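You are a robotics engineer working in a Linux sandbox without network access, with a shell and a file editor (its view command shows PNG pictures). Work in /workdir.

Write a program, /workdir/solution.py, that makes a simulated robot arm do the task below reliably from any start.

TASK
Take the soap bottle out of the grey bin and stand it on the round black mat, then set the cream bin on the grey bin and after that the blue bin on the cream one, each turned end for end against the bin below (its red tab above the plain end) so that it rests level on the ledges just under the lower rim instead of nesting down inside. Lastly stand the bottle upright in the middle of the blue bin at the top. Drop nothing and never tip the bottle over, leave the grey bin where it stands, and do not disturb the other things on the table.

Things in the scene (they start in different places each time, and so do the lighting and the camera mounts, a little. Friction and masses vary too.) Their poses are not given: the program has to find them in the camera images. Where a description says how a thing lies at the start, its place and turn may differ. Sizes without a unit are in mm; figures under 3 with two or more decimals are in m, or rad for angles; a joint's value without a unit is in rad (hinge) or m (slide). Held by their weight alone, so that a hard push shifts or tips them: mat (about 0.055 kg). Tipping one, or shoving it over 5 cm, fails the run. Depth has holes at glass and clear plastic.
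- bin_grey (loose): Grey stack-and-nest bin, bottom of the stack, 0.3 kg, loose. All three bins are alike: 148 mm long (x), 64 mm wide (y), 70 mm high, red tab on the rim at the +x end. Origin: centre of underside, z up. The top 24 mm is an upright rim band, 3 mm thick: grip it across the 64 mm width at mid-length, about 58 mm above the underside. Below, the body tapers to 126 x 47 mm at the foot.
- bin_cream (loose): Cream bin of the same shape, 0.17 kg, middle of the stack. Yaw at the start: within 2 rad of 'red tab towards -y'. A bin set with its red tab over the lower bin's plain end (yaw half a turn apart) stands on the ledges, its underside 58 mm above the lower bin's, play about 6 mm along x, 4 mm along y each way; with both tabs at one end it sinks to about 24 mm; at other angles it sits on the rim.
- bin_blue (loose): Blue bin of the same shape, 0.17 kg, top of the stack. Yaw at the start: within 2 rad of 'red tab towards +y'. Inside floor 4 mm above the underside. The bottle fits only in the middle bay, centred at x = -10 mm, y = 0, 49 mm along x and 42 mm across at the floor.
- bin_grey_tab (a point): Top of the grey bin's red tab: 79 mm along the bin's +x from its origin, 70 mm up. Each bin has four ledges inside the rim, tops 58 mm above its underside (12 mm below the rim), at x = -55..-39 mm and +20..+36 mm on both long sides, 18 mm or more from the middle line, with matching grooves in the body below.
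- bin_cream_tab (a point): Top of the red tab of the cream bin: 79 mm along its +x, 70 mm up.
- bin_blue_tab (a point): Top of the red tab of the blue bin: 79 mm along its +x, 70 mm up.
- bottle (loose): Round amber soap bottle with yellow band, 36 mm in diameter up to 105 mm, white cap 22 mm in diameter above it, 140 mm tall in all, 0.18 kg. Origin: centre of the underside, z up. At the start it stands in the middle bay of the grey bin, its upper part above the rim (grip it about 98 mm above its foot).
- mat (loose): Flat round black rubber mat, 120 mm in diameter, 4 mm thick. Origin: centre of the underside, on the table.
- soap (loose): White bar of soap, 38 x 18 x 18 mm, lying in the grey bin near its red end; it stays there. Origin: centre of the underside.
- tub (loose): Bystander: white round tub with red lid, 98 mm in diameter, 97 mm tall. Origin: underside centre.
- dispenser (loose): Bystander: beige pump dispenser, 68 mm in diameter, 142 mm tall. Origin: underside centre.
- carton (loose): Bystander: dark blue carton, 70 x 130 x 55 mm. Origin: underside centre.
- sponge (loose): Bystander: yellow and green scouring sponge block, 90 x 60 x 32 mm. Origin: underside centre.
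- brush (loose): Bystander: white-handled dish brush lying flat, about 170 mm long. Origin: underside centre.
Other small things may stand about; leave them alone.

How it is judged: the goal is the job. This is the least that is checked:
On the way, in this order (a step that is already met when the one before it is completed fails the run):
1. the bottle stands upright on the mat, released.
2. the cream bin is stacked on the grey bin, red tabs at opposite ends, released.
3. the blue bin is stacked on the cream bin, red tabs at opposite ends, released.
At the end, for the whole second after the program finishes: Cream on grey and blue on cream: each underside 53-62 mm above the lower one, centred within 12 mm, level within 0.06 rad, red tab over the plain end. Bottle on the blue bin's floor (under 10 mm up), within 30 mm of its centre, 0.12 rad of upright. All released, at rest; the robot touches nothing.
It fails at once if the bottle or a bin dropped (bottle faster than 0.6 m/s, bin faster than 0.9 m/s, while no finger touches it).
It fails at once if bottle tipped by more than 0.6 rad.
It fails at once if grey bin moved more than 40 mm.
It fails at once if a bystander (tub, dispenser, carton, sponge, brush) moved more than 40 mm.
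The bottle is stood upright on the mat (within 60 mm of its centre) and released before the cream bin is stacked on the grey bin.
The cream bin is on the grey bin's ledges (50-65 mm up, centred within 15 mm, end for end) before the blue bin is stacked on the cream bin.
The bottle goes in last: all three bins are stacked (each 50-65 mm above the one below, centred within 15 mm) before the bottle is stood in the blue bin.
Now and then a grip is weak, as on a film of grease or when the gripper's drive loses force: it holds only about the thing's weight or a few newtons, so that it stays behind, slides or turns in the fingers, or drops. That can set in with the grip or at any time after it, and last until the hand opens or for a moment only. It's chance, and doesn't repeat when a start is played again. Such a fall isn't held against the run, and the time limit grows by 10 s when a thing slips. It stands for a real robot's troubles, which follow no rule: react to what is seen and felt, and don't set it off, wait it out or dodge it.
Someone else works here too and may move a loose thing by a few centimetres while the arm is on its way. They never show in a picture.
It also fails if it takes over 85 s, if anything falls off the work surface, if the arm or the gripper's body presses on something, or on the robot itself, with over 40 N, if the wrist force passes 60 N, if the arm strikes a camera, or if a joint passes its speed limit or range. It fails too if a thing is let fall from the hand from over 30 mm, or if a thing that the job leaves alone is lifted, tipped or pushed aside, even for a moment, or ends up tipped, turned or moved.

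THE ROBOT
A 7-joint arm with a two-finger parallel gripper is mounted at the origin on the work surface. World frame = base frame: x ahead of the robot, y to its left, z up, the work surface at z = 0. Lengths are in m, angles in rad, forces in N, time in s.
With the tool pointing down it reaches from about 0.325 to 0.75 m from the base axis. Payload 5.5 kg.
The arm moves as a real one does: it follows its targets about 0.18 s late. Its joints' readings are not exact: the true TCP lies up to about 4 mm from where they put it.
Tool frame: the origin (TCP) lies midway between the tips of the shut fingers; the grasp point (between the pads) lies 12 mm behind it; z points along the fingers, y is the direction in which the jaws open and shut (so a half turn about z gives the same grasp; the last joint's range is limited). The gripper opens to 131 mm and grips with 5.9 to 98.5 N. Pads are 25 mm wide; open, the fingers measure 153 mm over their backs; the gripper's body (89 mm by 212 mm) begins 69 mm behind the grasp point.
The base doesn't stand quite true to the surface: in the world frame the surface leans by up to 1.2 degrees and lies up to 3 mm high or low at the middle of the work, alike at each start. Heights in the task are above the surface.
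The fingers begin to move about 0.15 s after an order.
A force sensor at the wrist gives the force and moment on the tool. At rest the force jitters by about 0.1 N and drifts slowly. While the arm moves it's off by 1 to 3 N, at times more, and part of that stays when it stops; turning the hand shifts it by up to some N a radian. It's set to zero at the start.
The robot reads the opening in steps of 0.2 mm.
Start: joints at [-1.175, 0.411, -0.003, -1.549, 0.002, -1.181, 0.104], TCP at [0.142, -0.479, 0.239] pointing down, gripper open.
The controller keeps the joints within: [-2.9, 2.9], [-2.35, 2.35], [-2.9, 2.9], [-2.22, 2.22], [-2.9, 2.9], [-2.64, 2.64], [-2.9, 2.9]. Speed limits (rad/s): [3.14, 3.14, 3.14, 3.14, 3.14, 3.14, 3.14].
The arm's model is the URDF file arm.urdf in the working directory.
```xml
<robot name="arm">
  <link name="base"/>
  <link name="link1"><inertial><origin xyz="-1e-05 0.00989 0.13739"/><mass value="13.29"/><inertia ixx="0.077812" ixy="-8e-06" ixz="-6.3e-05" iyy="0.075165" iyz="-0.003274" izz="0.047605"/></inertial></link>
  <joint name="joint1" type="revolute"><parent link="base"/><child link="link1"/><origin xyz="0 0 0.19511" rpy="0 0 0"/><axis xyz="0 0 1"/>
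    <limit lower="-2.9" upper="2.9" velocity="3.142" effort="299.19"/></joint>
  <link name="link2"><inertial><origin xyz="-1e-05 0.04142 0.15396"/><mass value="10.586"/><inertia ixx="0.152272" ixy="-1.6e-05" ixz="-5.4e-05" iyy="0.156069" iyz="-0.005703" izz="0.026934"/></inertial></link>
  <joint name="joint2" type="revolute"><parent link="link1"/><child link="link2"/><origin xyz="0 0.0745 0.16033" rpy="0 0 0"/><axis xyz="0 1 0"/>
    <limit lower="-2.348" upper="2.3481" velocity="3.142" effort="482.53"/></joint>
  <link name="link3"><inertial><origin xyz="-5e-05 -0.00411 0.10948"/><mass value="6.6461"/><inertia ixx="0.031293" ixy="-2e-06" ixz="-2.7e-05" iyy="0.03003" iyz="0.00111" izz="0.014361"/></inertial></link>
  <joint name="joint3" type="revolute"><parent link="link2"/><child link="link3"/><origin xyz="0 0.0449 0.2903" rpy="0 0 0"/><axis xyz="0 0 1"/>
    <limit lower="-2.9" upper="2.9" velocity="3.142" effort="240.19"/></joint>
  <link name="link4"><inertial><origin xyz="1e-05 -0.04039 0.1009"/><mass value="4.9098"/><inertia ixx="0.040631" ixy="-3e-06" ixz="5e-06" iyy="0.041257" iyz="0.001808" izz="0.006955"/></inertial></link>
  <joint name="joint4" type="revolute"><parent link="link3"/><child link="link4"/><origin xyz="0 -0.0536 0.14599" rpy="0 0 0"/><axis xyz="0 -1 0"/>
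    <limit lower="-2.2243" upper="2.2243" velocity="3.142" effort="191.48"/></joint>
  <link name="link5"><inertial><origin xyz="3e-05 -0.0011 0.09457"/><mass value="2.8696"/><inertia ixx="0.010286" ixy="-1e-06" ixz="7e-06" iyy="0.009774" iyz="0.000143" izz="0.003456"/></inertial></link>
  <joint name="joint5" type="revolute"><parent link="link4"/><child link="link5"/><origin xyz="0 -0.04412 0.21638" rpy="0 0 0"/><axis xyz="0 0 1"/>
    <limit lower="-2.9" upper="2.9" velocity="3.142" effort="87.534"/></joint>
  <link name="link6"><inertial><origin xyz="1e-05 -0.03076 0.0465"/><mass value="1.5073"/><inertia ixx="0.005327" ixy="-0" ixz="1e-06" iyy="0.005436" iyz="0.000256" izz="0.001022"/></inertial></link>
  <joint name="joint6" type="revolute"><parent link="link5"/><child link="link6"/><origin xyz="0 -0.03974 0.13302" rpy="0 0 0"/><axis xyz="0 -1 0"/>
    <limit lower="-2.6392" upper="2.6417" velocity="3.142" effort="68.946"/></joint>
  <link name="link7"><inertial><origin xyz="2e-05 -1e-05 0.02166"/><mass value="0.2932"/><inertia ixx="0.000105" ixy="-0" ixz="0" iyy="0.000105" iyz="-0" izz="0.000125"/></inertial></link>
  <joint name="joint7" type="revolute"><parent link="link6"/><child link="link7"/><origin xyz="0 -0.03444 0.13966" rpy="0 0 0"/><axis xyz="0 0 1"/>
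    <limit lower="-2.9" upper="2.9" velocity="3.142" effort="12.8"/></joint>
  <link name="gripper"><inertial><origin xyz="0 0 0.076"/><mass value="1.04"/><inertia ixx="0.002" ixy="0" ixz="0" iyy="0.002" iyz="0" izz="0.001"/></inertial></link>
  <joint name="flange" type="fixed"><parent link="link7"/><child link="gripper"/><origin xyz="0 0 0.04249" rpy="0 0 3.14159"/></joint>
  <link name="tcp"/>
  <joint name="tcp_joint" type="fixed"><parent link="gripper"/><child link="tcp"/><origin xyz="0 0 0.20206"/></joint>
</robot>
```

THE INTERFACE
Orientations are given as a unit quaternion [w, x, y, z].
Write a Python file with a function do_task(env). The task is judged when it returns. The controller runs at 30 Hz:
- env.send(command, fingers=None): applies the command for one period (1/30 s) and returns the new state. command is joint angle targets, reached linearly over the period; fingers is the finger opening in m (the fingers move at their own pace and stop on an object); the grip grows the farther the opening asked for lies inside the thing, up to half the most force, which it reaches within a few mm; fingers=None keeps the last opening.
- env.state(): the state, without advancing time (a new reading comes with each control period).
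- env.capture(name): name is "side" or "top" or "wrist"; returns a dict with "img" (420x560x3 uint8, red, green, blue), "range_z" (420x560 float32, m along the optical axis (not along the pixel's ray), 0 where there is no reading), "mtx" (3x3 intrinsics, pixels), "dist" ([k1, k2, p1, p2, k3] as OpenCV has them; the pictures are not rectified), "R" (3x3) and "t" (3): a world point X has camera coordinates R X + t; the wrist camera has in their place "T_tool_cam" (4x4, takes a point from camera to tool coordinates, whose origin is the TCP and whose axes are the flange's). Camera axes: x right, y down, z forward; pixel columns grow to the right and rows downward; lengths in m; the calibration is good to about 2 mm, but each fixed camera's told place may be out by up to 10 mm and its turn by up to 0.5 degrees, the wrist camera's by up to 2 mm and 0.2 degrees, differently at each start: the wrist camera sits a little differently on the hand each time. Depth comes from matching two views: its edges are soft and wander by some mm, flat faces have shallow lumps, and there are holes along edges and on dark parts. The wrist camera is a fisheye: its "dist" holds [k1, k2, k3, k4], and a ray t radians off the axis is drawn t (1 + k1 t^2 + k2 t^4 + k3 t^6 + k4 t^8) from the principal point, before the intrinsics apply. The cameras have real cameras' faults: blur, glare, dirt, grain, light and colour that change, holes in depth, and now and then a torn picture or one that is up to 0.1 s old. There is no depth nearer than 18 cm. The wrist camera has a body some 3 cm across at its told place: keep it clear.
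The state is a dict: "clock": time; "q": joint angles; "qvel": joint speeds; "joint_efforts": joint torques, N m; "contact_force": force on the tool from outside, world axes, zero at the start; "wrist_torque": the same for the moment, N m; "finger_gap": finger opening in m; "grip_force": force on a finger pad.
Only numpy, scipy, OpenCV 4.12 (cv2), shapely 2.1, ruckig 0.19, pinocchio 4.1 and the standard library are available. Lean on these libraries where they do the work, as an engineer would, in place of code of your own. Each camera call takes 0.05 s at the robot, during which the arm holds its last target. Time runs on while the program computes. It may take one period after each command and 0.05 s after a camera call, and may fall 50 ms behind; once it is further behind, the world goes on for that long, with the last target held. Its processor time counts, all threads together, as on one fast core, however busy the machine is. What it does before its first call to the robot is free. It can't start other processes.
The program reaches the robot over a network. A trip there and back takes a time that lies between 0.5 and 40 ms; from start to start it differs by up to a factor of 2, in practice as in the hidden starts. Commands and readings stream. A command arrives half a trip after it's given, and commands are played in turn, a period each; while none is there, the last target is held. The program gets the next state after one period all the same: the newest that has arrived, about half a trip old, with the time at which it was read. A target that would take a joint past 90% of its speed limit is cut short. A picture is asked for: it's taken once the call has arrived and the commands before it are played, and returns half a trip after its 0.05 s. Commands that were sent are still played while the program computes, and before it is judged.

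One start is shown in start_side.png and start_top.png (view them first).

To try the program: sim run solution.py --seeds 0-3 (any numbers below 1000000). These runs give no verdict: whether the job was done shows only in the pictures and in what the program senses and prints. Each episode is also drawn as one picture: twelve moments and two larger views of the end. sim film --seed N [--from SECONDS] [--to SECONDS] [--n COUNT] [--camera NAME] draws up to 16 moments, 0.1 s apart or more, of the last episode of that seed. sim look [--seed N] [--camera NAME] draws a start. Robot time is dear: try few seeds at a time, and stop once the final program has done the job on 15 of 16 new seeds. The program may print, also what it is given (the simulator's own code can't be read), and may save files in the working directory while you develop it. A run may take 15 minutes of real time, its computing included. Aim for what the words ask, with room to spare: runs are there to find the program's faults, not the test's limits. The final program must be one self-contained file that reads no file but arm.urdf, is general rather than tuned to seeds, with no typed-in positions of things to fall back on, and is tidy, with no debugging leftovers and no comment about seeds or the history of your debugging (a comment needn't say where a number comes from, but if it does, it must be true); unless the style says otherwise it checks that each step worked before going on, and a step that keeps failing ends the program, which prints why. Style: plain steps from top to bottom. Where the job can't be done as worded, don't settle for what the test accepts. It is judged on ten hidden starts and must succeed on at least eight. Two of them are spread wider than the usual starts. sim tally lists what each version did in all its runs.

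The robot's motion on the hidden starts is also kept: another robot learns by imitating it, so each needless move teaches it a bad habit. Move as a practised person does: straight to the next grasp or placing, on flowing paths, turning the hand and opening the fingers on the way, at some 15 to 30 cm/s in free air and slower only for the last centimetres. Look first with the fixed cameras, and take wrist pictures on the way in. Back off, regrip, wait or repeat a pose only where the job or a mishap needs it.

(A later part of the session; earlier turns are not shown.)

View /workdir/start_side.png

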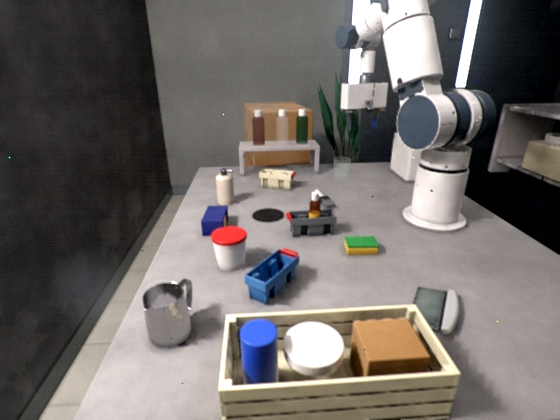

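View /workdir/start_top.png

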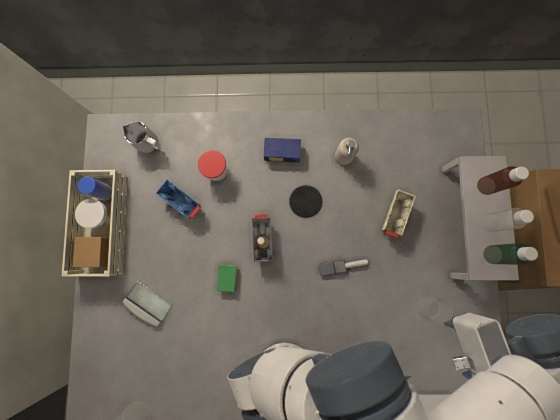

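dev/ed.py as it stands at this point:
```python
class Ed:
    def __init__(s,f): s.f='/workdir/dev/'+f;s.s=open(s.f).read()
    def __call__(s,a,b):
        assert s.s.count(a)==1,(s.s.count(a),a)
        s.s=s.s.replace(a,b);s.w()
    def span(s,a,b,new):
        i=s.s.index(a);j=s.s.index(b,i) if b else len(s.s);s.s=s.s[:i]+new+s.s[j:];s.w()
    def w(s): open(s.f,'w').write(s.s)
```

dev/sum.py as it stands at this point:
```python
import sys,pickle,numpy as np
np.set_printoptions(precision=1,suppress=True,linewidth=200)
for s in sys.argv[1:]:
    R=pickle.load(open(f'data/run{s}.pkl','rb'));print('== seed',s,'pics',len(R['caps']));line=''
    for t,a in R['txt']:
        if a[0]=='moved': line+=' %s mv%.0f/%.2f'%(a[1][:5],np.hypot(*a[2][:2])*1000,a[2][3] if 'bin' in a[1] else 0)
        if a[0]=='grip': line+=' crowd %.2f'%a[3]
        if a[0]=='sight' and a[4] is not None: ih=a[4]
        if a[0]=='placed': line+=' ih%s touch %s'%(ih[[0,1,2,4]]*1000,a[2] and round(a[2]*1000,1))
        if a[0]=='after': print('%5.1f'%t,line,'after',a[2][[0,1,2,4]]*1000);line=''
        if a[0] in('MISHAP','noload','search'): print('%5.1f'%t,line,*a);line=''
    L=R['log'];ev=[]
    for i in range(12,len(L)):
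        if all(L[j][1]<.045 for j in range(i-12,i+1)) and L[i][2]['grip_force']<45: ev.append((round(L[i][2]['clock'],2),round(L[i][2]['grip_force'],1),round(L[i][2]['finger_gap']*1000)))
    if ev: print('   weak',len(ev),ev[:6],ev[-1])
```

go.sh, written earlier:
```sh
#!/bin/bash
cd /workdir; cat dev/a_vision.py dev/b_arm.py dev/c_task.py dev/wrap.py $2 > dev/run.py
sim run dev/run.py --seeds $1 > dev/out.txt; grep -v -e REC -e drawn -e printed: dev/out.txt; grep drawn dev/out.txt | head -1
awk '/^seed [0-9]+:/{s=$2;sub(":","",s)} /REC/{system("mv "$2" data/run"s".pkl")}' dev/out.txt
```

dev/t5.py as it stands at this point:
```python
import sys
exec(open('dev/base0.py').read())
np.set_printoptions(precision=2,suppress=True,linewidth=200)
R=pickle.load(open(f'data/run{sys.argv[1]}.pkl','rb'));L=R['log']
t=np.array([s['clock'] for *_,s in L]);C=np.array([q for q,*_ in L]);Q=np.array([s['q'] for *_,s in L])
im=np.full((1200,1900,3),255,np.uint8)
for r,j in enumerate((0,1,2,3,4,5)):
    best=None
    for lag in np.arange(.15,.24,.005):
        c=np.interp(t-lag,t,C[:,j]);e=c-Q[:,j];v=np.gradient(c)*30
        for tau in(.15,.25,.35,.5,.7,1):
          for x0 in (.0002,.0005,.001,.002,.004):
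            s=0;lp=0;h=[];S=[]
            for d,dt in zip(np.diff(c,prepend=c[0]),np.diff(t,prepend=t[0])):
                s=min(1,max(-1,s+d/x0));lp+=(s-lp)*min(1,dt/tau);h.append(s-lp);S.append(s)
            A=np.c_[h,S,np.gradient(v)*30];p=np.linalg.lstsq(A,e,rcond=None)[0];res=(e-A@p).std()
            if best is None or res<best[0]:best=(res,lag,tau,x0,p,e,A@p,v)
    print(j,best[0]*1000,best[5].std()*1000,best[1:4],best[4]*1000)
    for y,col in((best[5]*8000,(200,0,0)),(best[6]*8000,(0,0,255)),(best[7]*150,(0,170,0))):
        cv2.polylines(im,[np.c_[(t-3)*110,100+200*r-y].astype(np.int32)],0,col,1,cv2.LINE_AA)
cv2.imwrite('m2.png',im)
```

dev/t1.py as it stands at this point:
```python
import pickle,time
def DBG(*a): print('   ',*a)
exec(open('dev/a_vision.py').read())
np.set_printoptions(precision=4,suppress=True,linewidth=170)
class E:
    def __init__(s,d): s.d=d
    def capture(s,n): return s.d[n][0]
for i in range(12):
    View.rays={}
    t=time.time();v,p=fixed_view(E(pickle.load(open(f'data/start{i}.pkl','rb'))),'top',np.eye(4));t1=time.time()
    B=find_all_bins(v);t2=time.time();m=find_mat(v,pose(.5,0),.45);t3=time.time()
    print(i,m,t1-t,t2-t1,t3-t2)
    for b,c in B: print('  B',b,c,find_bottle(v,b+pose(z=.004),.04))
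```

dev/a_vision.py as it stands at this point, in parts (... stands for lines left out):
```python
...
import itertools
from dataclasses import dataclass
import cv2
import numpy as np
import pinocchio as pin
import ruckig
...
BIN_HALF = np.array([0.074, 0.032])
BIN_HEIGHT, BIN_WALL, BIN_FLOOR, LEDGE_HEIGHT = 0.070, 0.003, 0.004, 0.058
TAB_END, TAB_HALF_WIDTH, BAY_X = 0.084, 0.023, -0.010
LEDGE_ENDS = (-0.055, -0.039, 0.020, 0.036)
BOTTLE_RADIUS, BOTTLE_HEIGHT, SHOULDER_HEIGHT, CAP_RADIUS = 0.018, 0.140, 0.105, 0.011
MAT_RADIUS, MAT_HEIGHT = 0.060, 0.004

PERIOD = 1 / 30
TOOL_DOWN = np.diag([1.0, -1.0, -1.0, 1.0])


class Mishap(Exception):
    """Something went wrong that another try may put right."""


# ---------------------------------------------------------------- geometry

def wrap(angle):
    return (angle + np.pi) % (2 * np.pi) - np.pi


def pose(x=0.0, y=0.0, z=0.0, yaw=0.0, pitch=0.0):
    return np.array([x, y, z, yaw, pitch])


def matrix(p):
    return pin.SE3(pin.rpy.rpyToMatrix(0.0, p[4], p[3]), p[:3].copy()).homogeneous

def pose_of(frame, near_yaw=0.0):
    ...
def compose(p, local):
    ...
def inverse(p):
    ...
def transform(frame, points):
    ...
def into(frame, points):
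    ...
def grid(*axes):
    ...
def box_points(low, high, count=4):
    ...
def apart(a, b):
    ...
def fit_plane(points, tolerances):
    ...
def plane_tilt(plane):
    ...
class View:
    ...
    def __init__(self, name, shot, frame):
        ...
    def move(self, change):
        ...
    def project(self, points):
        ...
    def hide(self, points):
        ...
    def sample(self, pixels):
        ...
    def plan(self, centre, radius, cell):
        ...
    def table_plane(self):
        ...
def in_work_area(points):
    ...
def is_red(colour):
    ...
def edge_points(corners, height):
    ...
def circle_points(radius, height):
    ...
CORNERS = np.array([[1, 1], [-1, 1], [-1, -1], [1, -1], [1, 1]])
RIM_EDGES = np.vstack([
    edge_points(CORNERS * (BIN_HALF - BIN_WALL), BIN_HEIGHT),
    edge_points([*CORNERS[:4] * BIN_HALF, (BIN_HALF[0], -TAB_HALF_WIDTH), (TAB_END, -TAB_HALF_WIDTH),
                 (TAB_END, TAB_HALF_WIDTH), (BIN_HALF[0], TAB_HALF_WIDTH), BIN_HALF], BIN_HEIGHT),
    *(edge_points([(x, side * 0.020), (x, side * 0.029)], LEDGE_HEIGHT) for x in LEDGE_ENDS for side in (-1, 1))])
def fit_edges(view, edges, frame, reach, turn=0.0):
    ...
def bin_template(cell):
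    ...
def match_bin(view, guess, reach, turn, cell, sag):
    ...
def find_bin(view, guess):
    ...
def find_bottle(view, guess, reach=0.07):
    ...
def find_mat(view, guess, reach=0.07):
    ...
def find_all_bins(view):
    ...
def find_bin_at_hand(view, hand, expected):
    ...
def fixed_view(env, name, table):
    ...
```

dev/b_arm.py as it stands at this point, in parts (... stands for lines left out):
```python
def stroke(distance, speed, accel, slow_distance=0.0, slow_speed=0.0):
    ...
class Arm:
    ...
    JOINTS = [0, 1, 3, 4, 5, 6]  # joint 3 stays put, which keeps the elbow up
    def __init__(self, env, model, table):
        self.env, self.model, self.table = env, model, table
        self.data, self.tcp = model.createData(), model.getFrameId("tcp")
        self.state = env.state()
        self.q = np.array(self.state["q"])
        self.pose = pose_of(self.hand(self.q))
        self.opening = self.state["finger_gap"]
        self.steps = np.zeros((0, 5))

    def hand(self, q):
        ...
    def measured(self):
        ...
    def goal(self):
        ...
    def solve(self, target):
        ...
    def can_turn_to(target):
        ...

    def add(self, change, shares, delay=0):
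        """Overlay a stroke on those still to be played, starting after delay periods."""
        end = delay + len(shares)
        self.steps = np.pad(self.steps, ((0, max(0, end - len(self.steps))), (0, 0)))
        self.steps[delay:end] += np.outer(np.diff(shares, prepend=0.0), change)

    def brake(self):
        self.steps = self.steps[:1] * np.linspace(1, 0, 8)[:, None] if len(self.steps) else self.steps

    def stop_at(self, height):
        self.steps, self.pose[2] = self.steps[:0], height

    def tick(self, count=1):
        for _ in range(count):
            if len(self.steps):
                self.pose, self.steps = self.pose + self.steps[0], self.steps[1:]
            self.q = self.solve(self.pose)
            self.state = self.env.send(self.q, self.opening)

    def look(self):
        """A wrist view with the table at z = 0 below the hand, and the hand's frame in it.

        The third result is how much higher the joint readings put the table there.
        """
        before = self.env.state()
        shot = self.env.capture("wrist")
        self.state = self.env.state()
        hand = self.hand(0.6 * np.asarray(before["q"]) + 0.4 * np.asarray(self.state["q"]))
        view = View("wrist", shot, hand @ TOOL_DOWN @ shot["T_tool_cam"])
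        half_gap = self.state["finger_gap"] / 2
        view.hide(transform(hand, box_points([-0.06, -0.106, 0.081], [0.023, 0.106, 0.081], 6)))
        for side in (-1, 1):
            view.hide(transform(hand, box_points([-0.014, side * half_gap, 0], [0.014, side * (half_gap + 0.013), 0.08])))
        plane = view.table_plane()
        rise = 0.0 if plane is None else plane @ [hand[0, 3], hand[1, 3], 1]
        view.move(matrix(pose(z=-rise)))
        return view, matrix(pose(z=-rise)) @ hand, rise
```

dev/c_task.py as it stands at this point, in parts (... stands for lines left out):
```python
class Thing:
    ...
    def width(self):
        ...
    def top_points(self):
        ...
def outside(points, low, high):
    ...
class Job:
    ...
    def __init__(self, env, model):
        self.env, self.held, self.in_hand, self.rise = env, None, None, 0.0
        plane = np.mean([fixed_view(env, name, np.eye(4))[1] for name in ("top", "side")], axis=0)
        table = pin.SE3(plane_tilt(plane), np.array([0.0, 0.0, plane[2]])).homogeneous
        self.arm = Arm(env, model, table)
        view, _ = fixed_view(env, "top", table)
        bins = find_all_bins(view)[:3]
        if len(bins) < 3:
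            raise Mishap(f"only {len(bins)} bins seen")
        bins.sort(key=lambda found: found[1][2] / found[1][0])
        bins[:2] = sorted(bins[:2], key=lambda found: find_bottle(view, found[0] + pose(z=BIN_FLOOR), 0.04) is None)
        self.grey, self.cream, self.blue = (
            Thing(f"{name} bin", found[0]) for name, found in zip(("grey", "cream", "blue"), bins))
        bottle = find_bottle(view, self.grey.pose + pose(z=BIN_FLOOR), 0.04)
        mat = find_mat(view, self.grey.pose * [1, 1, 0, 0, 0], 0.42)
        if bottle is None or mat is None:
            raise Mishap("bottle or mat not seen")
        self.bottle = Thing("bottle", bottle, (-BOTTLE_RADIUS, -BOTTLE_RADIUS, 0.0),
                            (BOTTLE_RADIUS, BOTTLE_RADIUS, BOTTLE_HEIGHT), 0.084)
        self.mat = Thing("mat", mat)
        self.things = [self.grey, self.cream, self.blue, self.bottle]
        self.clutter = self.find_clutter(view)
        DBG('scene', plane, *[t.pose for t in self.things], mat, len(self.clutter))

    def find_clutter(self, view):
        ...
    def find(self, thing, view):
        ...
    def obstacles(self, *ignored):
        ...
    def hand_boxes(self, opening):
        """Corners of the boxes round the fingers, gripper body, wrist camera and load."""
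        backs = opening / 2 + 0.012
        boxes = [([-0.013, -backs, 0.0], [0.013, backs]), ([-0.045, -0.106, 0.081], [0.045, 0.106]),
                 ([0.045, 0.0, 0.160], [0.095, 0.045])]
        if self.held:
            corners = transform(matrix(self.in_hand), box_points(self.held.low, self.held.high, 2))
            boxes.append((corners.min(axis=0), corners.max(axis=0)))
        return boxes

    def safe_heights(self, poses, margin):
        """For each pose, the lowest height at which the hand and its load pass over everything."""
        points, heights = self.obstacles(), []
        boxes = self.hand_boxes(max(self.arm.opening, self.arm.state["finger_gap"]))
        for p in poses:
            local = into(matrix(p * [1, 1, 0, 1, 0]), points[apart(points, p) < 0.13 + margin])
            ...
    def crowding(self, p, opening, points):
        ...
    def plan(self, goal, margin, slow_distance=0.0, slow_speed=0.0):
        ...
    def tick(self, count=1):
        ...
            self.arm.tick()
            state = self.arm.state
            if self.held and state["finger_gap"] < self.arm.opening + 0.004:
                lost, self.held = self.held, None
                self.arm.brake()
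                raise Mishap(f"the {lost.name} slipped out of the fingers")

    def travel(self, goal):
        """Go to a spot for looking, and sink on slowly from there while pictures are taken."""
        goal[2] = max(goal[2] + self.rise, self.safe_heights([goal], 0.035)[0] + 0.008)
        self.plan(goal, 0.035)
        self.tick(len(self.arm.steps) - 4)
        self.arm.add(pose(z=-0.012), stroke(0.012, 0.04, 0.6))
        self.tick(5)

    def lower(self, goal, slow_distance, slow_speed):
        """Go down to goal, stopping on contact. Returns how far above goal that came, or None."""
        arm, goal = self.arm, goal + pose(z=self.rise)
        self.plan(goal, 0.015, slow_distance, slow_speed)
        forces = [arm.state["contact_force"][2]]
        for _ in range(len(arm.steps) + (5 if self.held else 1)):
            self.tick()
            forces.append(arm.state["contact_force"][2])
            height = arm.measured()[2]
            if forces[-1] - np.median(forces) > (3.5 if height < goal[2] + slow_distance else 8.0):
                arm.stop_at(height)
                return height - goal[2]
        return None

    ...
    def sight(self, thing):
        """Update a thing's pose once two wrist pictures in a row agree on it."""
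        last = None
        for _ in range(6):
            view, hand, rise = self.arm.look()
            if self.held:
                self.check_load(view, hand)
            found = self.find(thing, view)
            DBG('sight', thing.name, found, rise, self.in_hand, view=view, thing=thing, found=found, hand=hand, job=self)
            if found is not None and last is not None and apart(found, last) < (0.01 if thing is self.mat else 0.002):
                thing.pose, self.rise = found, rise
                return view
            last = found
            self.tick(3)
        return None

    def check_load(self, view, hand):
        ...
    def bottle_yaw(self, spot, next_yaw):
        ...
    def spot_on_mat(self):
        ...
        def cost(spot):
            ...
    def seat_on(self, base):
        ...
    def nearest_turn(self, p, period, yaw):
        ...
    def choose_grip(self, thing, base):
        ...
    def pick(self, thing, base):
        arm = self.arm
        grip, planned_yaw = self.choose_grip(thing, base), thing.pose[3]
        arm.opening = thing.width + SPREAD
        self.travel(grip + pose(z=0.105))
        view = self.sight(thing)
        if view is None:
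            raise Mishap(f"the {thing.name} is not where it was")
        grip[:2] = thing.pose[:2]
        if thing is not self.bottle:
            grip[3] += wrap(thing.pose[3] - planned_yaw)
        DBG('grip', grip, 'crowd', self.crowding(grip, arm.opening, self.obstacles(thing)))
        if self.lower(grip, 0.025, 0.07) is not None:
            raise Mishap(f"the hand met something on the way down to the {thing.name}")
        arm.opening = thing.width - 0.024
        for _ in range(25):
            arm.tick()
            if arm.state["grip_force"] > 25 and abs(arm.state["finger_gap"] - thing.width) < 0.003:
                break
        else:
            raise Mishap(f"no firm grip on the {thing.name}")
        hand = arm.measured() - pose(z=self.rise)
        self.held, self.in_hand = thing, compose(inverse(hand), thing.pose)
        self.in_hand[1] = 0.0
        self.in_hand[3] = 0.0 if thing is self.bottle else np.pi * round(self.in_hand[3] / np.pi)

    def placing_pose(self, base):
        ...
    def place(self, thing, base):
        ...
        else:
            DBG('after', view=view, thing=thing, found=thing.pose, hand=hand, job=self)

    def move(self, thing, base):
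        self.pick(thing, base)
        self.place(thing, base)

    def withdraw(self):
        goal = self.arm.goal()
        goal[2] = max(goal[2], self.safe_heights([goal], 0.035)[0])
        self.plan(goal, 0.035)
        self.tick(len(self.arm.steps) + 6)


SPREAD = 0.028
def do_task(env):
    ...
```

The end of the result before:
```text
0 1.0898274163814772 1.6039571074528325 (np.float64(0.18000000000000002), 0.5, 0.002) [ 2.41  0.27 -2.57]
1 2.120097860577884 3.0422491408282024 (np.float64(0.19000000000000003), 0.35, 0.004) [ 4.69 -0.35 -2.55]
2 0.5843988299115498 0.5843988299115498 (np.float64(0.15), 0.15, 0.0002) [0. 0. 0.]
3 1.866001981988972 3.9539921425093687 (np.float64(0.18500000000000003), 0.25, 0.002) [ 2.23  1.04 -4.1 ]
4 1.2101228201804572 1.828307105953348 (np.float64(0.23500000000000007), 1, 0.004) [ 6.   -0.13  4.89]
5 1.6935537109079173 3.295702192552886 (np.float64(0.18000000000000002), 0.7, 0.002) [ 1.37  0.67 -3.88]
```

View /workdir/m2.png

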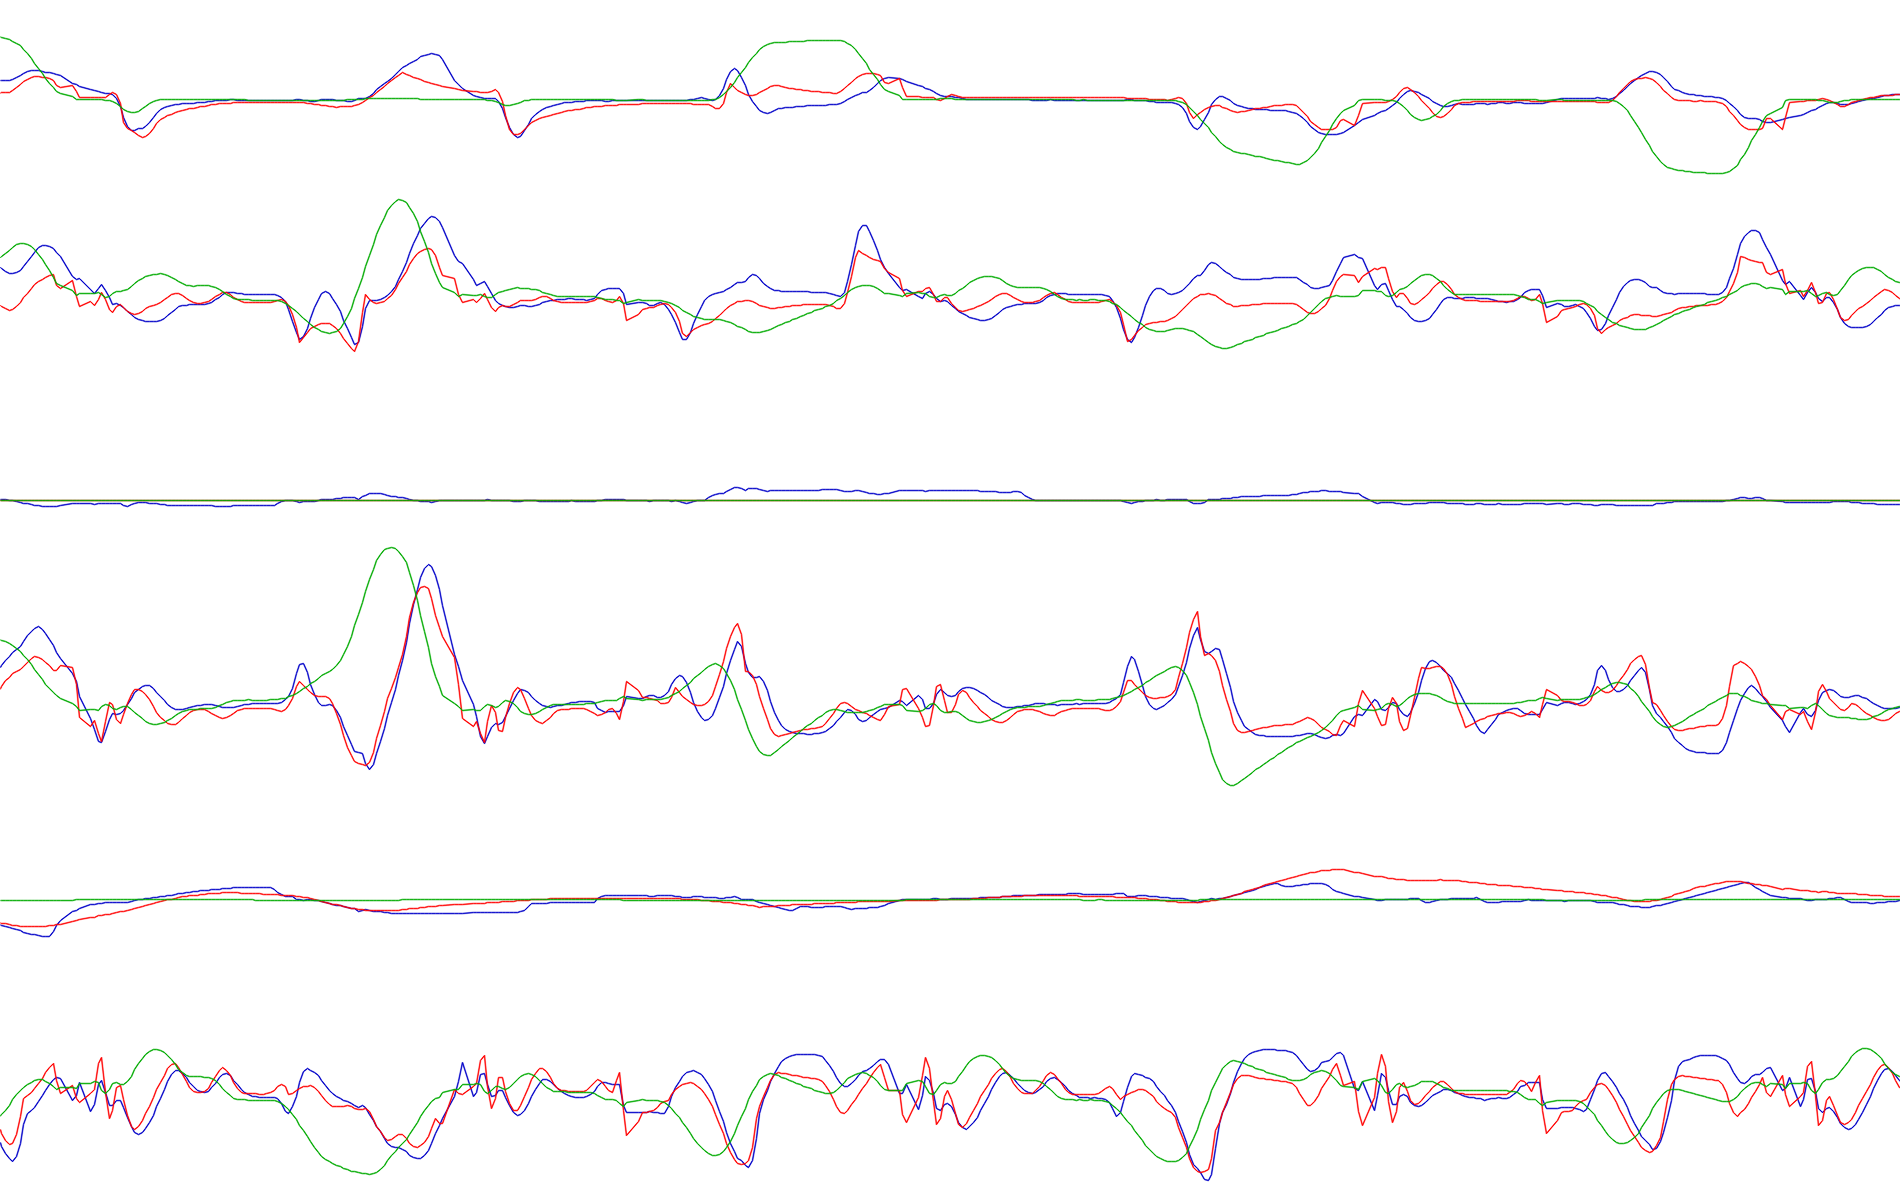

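```bash
cd /workdir; cat > dev/t5.py <<'E'
import sys
from scipy.signal import lfilter
from scipy.optimize import minimize
exec(open('dev/base0.py').read())
np.set_printoptions(precision=3,suppress=True,linewidth=200)
for sd in sys.argv[1:]:
  R=pickle.load(open(f'data/run{sd}.pkl','rb'));L=R['log']
  t=np.array([s['clock'] for *_,s in L]);C=np.array([q for q,*_ in L]);Q=np.array([s['q'] for *_,s in L])
  im=np.full((1200,1900,3),255,np.uint8);dt=.004;T=np.arange(0,t[-1],dt)
  tt=np.c_[t-1/30+1e-3,t].ravel();tt=np.maximum.accumulate(tt)
  def lp(x,tau): a=np.exp(-dt/abs(tau));return lfilter([1-a],[1,-a],x-x[0])+x[0]
  def ref(j,p): return lp(lp(np.interp(T-p[0],tt,np.c_[np.r_[C[0,j],C[:-1,j]],C[:,j]].ravel()),p[1]),p[2])
  p=minimize(lambda p:sum(np.abs(np.interp(t,T,ref(j,p))-Q[:,j]).mean() for j in(0,3,5,6)),[.08,.08,.02],method='Nelder-Mead').x;print(sd,p)
  for r,j in enumerate((0,1,3,4,5,6)):
    best=None;c=ref(j,p);e=np.interp(t,T,c)-Q[:,j];v=np.interp(t,T,np.gradient(c)/dt);k=t>3
    for x0 in (.0005,.001,.002,.003,.005):
        s=0;S=[]
        for d in np.diff(c,prepend=c[0]): s=min(1,max(-1,s+d/x0));S.append(s)
        S=np.array(S)
        for tau in(.1,.15,.2,.25,.35,.5,.7):
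            A=np.c_[np.interp(t,T,S-lp(S,tau)),v];w=np.linalg.lstsq(A[k],e[k],rcond=None)[0];res=(e-A@w)[k].std()
            if best is None or res<best[0]:best=(res,tau,x0,w,A@w)
    print(j,'%.2f %.2f'%(best[0]*1000,e[k].std()*1000),best[1:3],best[3]*1000)
    for y,col in((e*8000,(200,0,0)),(best[4]*8000,(0,0,255)),(v*150,(0,170,0))):
        cv2.polylines(im,[np.c_[(t-3)*110,100+200*r-y].astype(np.int32)],0,col,1,cv2.LINE_AA)
cv2.imwrite('m2.png',im)
E
python3 dev/t5.py 10 17 14
```

View /workdir/m2.png

```text
10 [0.086 0.104 0.016]
0 1.38 1.92 (0.5, 0.002) [2.653 0.724]
1 1.91 3.54 (0.25, 0.005) [ 7.3   -0.786]
3 1.44 2.42 (0.25, 0.003) [3.247 4.188]
4 0.73 1.54 (0.7, 0.003) [   7.28  -135.251]
5 1.24 1.76 (0.5, 0.002) [ 2.349 -3.917]
6 0.77 0.90 (0.7, 0.001) [ 0.902 -0.589]
17 [0.066 0.101 0.023]
0 1.16 1.91 (0.5, 0.003) [2.941 2.368]
1 2.26 4.00 (0.35, 0.005) [ 6.351 -2.381]
3 1.60 2.38 (0.25, 0.003) [3.11  3.115]
4 0.58 1.35 (0.7, 0.003) [   6.416 -245.876]
5 1.14 1.78 (0.5, 0.002) [ 2.479 -4.92 ]
6 0.91 1.10 (0.7, 0.001) [ 1.06  -0.876]
14 [0.067 0.102 0.02 ]
0 1.00 1.57 (0.5, 0.002) [ 3.04  -5.508]
1 2.23 3.61 (0.2, 0.005) [6.834 3.896]
3 1.47 2.44 (0.25, 0.003) [3.325 3.212]
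4 1.04 1.74 (0.7, 0.005) [  10.172 -192.722]
5 1.20 1.68 (0.5, 0.002) [ 2.301 -2.715]
6 0.51 0.74 (0.5, 0.0005) [ 0.937 -0.858]
```

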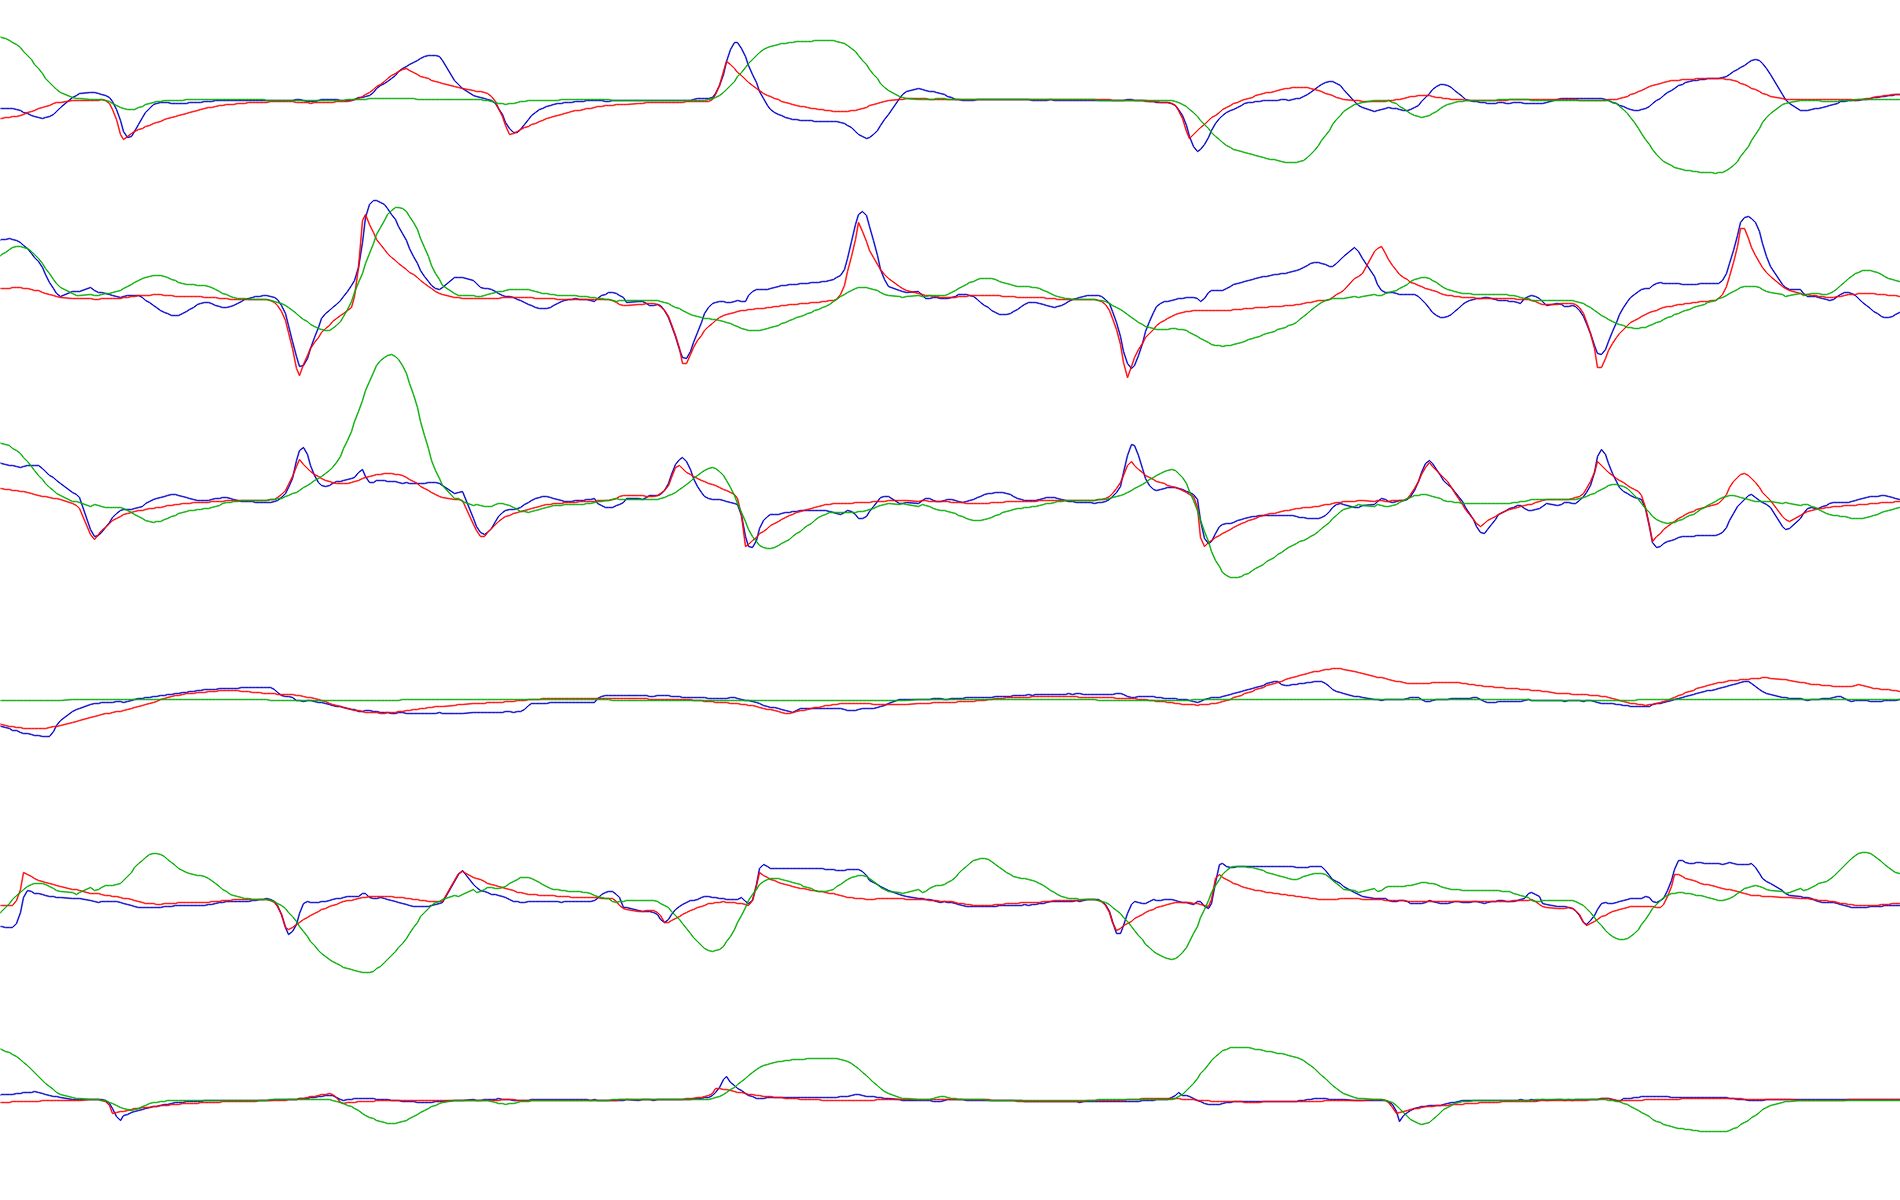

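```bash
cd /workdir; PYTHONPATH=dev python3 - <<'E'
from ed import Ed
R=Ed('a_vision.py')
R('''may put right."""
''','''may put right."""


class Strayed(Mishap):
    """A thing is no longer where it was known to be."""


class Slip(Mishap):
    """The load was felt to give in the fingers, but is still between them."""
''')
R("FIRM_GRIP = 30.0","FIRM_GRIP = 40.0")
R=Ed('b_arm.py')
R('''straight elbow
''','''straight elbow
    FRICTION = np.array([2.5, 6.0, 0.0, 3.0, 0.0, 1.5, 0.0]) * 1e-3  # rad, fitted to recorded tracking errors
''')
R('''        self.opening = self.state["finger_gap"]
''','''        self.opening = self.state["finger_gap"]
        self.sense, self.settled_sense = np.zeros(7), np.zeros(7)
''')
R('''            self.q = self.solve(self.pose)
            self.state = self.env.send(self.q.copy(), self.opening)
''','''            previous, self.q = self.q, self.solve(self.pose)
            self.state = self.env.send(self.q + self.friction_lead(self.q - previous), self.opening)

    def friction_lead(self, step):
        """A fading push for joints that reverse, which would otherwise stick and swing the hand aside."""
        self.sense = np.clip(self.sense + step / 0.001, -1, 1)
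        self.settled_sense += (self.sense - self.settled_sense) * PERIOD / 0.27
        return self.FRICTION * (self.sense - self.settled_sense)
''')
R('''    def brake(self):
        self.steps = self.steps[:1] * np.linspace(1, 0, 8)[:, None] if len(self.steps) else self.steps
''','''    def brake(self):
        """Let what is being played die away smoothly."""
        self.steps = self.steps[:7] * np.linspace(1, 0, 9)[1:-1, None][:len(self.steps)]
''')
R=Ed('c_task.py')
R('''        self.env, self.held, self.in_hand, self.rise = env, None, None, 0.0
''','''        self.held = None  # the load
        self.in_hand = None  # its pose relative to the hand
        self.grip = self.grip_gap = None  # the hand's pose when it was gripped, and the finger gap on it
        self.rise = 0.0  # the table's height near the hand, as the joint readings have it
''')
R('''        needed = (clear + np.minimum(0.003 + 0.5 * from_ends, 0.8 * margin))[ticks]
''','''        needed = (clear + np.minimum((0.016 if self.held else 0.003) + 0.5 * from_ends, 0.8 * margin))[ticks]
''')
R.span("    def tick(","    def travel",'''    def tick(self, count=1):
        """Advance the motion, minding the grip on the load."""
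        arm = self.arm
        for _ in range(count):
            arm.tick()
            if not self.held:
                continue
            load, gap, force = self.held, arm.state["finger_gap"], arm.state["grip_force"]
            if gap < arm.opening + 0.004:
                self.held = None
                arm.brake()
                if apart(arm.measured(), self.grip) < 0.03:
                    raise Mishap(f"the {load.name} stayed behind")
                load.pose[:2] = arm.measured()[:2]
                raise Strayed(f"the {load.name} slipped out of the fingers")
            if force < FIRM_GRIP and self.at_grip():
                arm.stop_at(self.grip[2])
                raise Slip(f"the grip on the {load.name} gave way")
            if load is self.bottle and force > 2 and gap < self.grip_gap - 0.008:
                self.grip_gap, self.in_hand[2] = gap, 0.005 - BOTTLE_HEIGHT
                arm.brake()
                raise Slip("the bottle slid down to its cap")

    def at_grip(self):
        """Whether the load has barely begun to be lifted."""
        return np.linalg.norm((self.arm.pose - self.grip)[:3]) < 0.012

''')
R('''            forces.append(arm''','''            if self.held and firm and arm.state["grip_force"] < FIRM_GRIP and arm.pose[2] > goal[2] + 0.004:
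                arm.brake()
                raise Slip(f"the {self.held.name} slid in the fingers")
            forces.append(arm''')
R('''        forces = [arm.state["contact_force"][2]]
''','''        forces, firm = [arm.state["contact_force"][2]], arm.state["grip_force"] >= FIRM_GRIP
''')
R('''    def release(self''','''    def grasp(self, thing):
        """Close on a thing, opening and closing afresh if the grip does not come out firm."""
        for _ in range(2):
            if self.set_fingers(thing.width - 0.024,
                                lambda gap, force: force > FIRM_GRIP and abs(gap - thing.width) < 0.003):
                self.held, self.grip, self.grip_gap = thing, self.arm.goal(), self.arm.state["finger_gap"]
                return
            self.release(thing)
        raise Mishap(f"no firm grip on the {thing.name}")

    def release(self''')
R.span('''        for _ in range(2):
            if self.set_fingers(thing.width - 0.024,
                                lambda gap, force: force > FIRM_GRIP and abs(gap - thing.width) < 0.003):
                break''',"    def is_seated",'''        self.grasp(thing)
        self.in_hand = pose(z=-thing.tip_height, yaw=0.0 if thing is self.bottle else wrap(thing.pose[3] - grip[3]))

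    def carry(self, thing, base):
        """Bring the load over base and find base again."""
        if thing is self.bottle:
            standoff = pose(z=0.055 if base is self.mat else 0.11)
        else:  # a little short of the seat, where the camera sees the lower bin past the load
            standoff = pose(-0.045 if np.cos(self.in_hand[3]) > 0 else -0.022, -0.015, 0.058)
        for _ in range(2):
            self.travel(compose(self.placing_pose(base) * [1, 1, 1, 1, 0], standoff))
            if self.sight(base) is not None:
                return
            self.search(base, [base.pose[2]])
        raise Mishap(f"the {base.name} cannot be made out")

    def place(self, thing, base):
        """Carry the load to base and let go once it is down in its seat."""
        over_base = False
        for _ in range(TRIES + 2):
            try:
                if not over_base:
                    self.carry(thing, base)
                    over_base = True
                goal = self.placing_pose(base) - pose(z=0.0007)
                touch = self.lower(goal, 0.010 if base is self.mat else 0.016, 0.027)
                DBG('placed', goal, touch)
                if touch is None or touch < 0.004 or self.is_seated(thing, base):
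                    self.release(thing)
                    return
                print(f"Trying again: the {thing.name} touched down too high.")
                over_base = False
            except Slip as slip:
                print(f"Slip: {slip}.")
                DBG('MISHAP', str(slip))
                if self.at_grip() and not over_base:
                    self.release(thing)
                    self.grasp(thing)
                else:
                    self.tick(len(self.arm.steps))
                    self.measure_load(*self.arm.look()[:2])
            except Strayed:
                if self.held or not over_base:
                    raise
                print(f"Slip: the {thing.name} left the fingers just above its seat.")
                return
        raise Mishap(f"the {thing.name} does not go onto the {base.name}")

''')
R('''            if self.held:
                load = self.find_at_hand(self.held, view, hand)
                if load is None:
                    load_missed += 1
                    DBG('noload', view=view, thing=thing, hand=hand, job=self)
                    self.tick(2)
                    continue
                self.in_hand = load
                view.hide(transform(hand @ matrix(load), 1.02 * box_points(self.held.low, self.held.high)))
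            found = self.find(thing, view)
''','''            found = self.find(thing, view) if not self.held or self.measure_load(view, hand) else None
''')
R("seen, load_missed = [], 0","seen = []")
R('''        if load_missed > 3:
            raise Mishap(f"the {self.held.name} cannot be made out in the hand")
''','')
R('''    def search(self''','''    def measure_load(self, view, hand):
        """Update how the load sits in the hand and blank it out of the view. Returns whether it was seen."""
        load = self.find_at_hand(self.held, view, hand, self.in_hand)
        if load is None:
            DBG('noload')
            return False
        self.in_hand = load
        view.hide(transform(hand @ matrix(load), 1.02 * box_points(self.held.low, self.held.high)))
        return True

    def search(self''')
R("def find_at_hand(self, thing, view, hand):","def find_at_hand(self, thing, view, hand, expected):")
R("find_bin_at_hand)(view, hand, self.in_hand)","find_bin_at_hand)(view, hand, expected)")
R.span("    def is_seated","    def withdraw",'''    def is_seated(self, thing, base):
        """Whether the thing between or just below the fingers is seen to stand level in its seat on base."""
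        seat = self.mat.pose + pose(z=MAT_HEIGHT) if base is self.mat else self.seat_on(base)
        thing.pose = pose(*self.arm.measured()[:2], *seat[2:4])
        for _ in range(3):
            view, hand, _ = self.arm.look()
            expected = pose(*self.in_hand[:2], seat[2] - hand[2, 3], *self.in_hand[3:])
            seen = self.find_at_hand(thing, view, hand, expected)
            if seen is not None:
                seen = compose(pose_of(hand), seen)
                DBG('after', thing.name, compose(inverse(seat), seen), view=view, thing=thing, found=seen, hand=hand, job=self)
                if (apart(seen, seat) < (0.04 if base is self.mat else 0.009) and abs(seen[2] - seat[2]) < 0.003
                        and abs(seen[4]) < (0.1 if thing is self.bottle else 0.045)):
                    thing.pose = pose(*seen[:2], seat[2], seen[3])
                    return True
            self.tick(3)
        return False

    def move(self, thing, base):
        """Set thing on base and check that it stands there; after a mishap, find it and try again."""
        levels, strayed = {0.0, thing.pose[2], self.seat_on(base)[2]}, False
        for attempt in range(TRIES):
            try:
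                if strayed:
                    self.search(thing, levels)
                self.pick(thing, base)
                self.place(thing, base)
                if self.is_seated(thing, base):
                    return
                raise Strayed(f"the {thing.name} does not stand properly on the {base.name}")
            except Mishap as mishap:
                DBG('MISHAP', str(mishap))
                if self.held or attempt == TRIES - 1:
                    raise
                print(f"Trying again: {mishap}.")
                strayed = isinstance(mishap, Strayed)

''')
R('raise Mishap(f"the {thing.name} is not where it was")','raise Strayed(f"the {thing.name} is not where it was")')
R('raise Mishap(f"the {thing.name} is not to be seen','raise Strayed(f"the {thing.name} is not to be seen')
E
cat > dev/drag.py <<'E'
import sys
exec(open('dev/base0.py').read())
for sd in sys.argv[1:]:
  L=pickle.load(open(f'data/run{sd}.pkl','rb'))['log'];P=np.array([fk(s['q'])[:3,3] for *_,s in L]);g=np.array([s['grip_force']>1 for *_,s in L]);o=[]
  for i in np.flatnonzero(g[1:]&~g[:-1]):
    d=P[i:i+40]-P[i];k=np.argmax(d[:,2]>.012);o.append(round(np.hypot(*d[:k+1,:2].T).max()*1000,1))
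  print(sd,*o)
E
python3 dev/drag.py 10 14 17; dev/go.sh 8,22-26; python3 dev/sum.py 8 {22..26}; python3 dev/drag.py 8 {22..26}; sim tally | tail -2
```

```text
10 5.8 6.9 6.6 6.2
14 6.2 6.5 6.1 5.5
17 5.8 6.3 6.1 5.9
seed 8: ran (44.03 s, 0.74 s of it while the program computed)
  peaks (forces smoothed over 0.04 s; joint_speed as a share of its limit): {'wrist_N': 11.92, 'joint_speed': 0.45}; upsets: ['mat was moved 16 mm at 7.5 s']
    Slip: the grip on the blue bin gave way.
    Done: the bins are stacked and the bottle stands in the blue one.
seed 22: ran (38.2 s, 0.64 s of it while the program computed)
  peaks (forces smoothed over 0.04 s; joint_speed as a share of its limit): {'wrist_N': 3.96, 'joint_speed': 0.65}
    Done: the bins are stacked and the bottle stands in the blue one.
seed 23: ran (37.78 s, 0.76 s of it while the program computed)
  peaks (forces smoothed over 0.04 s; joint_speed as a share of its limit): {'wrist_N': 11.46, 'joint_speed': 0.58}; upsets: ['mat was moved 27 mm at 3.5 s']
    Done: the bins are stacked and the bottle stands in the blue one.
seed 24: ran (37.81 s, 0.68 s of it while the program computed)
  peaks (forces smoothed over 0.04 s; joint_speed as a share of its limit): {'wrist_N': 10.98, 'joint_speed': 0.32}; upsets: ['mat was moved 35 mm at 4.1 s']
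    Done: the bins are stacked and the bottle stands in the blue one.
seed 25: ran (36.43 s, 0.36 s of it while the program computed)
  peaks (forces smoothed over 0.04 s; joint_speed as a share of its limit): {'wrist_N': 16.08, 'joint_speed': 0.49}
    Done: the bins are stacked and the bottle stands in the blue one.
seed 26: ran (38.1 s, 0.51 s of it while the program computed)
  peaks (forces smoothed over 0.04 s; joint_speed as a share of its limit): {'wrist_N': 13.34, 'joint_speed': 0.61}
    Done: the bins are stacked and the bottle stands in the blue one.
6 run
seed 8 drawn, picture: /workdir/pics/film_43_8.png
== seed 8 pics 23
  9.6  bottl mv7/0.00 crowd 0.00 mat mv14/0.00 ih[ -1.1  -0.4 -84.3  -0. ] touch 0.9 after [-1.1  1.7  0.4  0.8]
 21.4  cream mv0/0.00 crowd 0.00 grey  mv3/0.00 ih[  0.4   0.4 -46.8  -0. ] touch 1.3 after [ 0.1  0.1  0.1 -0.2]
 26.8  blue  mv4/-0.04 crowd 0.20 MISHAP the grip on the blue bin gave way
 33.2  cream mv1/0.00 ih[  0.4   0.4 -46.    0. ] touch 1.1 after [-1.7  0.6  0.2  0. ]
 41.4  bottl mv1/0.00 crowd 0.00 blue  mv2/0.00 ih[ -1.4   0.  -84.1  -0. ] touch 1.3 after [ 0.1  0.1  0.4 -0.2]
   weak 2 [(26.78, 40.4, 64), (26.82, 37.3, 64)] (26.82, 37.3, 64)
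== seed 22 pics 24
  9.4  bottl mv8/0.00 crowd 0.00 mat mv0/0.00 ih[ -0.8  -0.9 -84.3  -0. ] touch 0.9 after [ 0.2  2.3  0.2 -0.4]
 18.3  cream mv5/0.01 crowd 0.00 grey  mv4/0.00 ih[ -0.7  -0.8 -47.1  -0. ] touch 0.6 after [ 0.4 -0.2 -0.1  0.3]
 27.2  blue  mv1/0.02 crowd 0.00 cream mv2/-0.00 ih[  0.   -1.2 -46.5   0. ] touch None after [ 0.3  0.3 -0.2 -0.5]
 35.5  bottl mv2/0.00 crowd 0.00 blue  mv1/-0.00 ih[ -1.2  -0.6 -84.6  -0. ] touch None after [ 0.5  0.  -0.7  0.8]
== seed 23 pics 24
  8.9  bottl mv7/0.00 crowd 0.00 mat mv26/0.00 ih[  0.1  -0.9 -83.4  -0. ] touch 4.0 after [1.5 0.6 0.8 1.7]
 18.5  cream mv5/0.02 crowd 1.00 grey  mv2/-0.01 ih[  1.6   0.  -45.6   0. ] touch 1.9 after [ 1.  -0.8  0.2 -1. ]
 27.4  blue  mv1/0.02 crowd 0.00 cream mv1/0.00 ih[ -0.4  -0.8 -45.7   0. ] touch 1.9 after [-0.  -0.8  0.5 -0. ]
 35.1  bottl mv2/0.00 crowd 0.00 blue  mv1/-0.00 ih[ -0.7  -1.  -83.8  -0. ] touch 1.9 after [-0.5 -0.4  0.8 -0.6]
== seed 24 pics 23
  9.5  bottl mv13/0.00 crowd 0.00 mat mv36/0.00 ih[ -0.3   0.6 -84.1  -0. ] touch 1.0 after [-0.9  2.3  0.8  0.1]
 19.0  cream mv6/0.00 crowd 0.00 grey  mv4/0.00 ih[ -1.6   0.8 -46.2  -0. ] touch 1.3 after [ 0.7  0.7  0.2 -0.4]
 27.2  blue  mv7/0.01 crowd 0.83 cream mv1/-0.01 ih[ -1.2   1.2 -46.1  -0. ] touch 1.5 after [-0.1 -0.1  0.3  0.1]
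 35.1  bottl mv4/0.00 crowd 0.00 blue  mv1/-0.00 ih[ -1.5   0.2 -83.9  -0. ] touch 1.4 after [-0.5  1.9  0.1 -0.7]
== seed 25 pics 23
  9.1  bottl mv6/0.00 crowd 0.00 mat mv4/0.00 ih[ -0.6   0.5 -82.8  -0. ] touch 2.0 after [-1.2  1.1  0.7 -0.3]
 17.4  cream mv4/0.01 crowd 0.00 grey  mv2/0.00 ih[ -0.4   0.8 -45.7  -0. ] touch 2.0 after [-0.6 -0.5  0.5  0.5]
 25.7  blue  mv4/0.00 crowd 0.00 cream mv3/-0.00 ih[ -0.8   1.2 -45.5   0. ] touch 2.3 after [-0.1  0.8  0.8 -0.5]
 33.8  bottl mv3/0.00 crowd 0.00 blue  mv1/-0.01 ih[  0.7   0.6 -83.7  -0. ] touch 2.3 after [0.7 0.1 0.8 0.9]
== seed 26 pics 24
  9.0  bottl mv10/0.00 crowd 0.00 mat mv0/0.00 ih[ -1.4  -0.2 -84.   -0. ] touch 2.7 after [-1.1  2.2  0.2  0.1]
 18.4  cream mv6/0.03 crowd 0.00 grey  mv2/-0.01 ih[ -0.4   0.  -46.6  -0. ] touch 0.9 after [-0.4  1.3 -0.1  0.2]
 27.5  blue  mv3/0.02 crowd 0.00 cream mv4/-0.01 ih[ -0.8   0.4 -46.2   0. ] touch 1.1 after [-0.4  0.5 -0.1  0.4]
 35.4  bottl mv1/0.00 crowd 0.00 blue  mv1/-0.01 ih[ -2.1  -0.4 -84.4  -0. ] touch 0.8 after [ 0.1  0.6 -0.1 -0.2]
8 2.1 1.6 0.0 2.1 2.3
22 2.3 2.5 2.0 2.4
23 2.2 2.0 2.0 2.2
24 2.0 2.2 2.2 2.3
25 2.0 2.5 1.9 2.5
26 2.2 2.2 2.4 2.5
version 6, dev/run.py: 6 runs, on seeds 8,22-26; peak wrist force 16 N, highest fall 0 mm, largest shift of a thing to be left alone 0 mm
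The program as it stands hasn't run.
```

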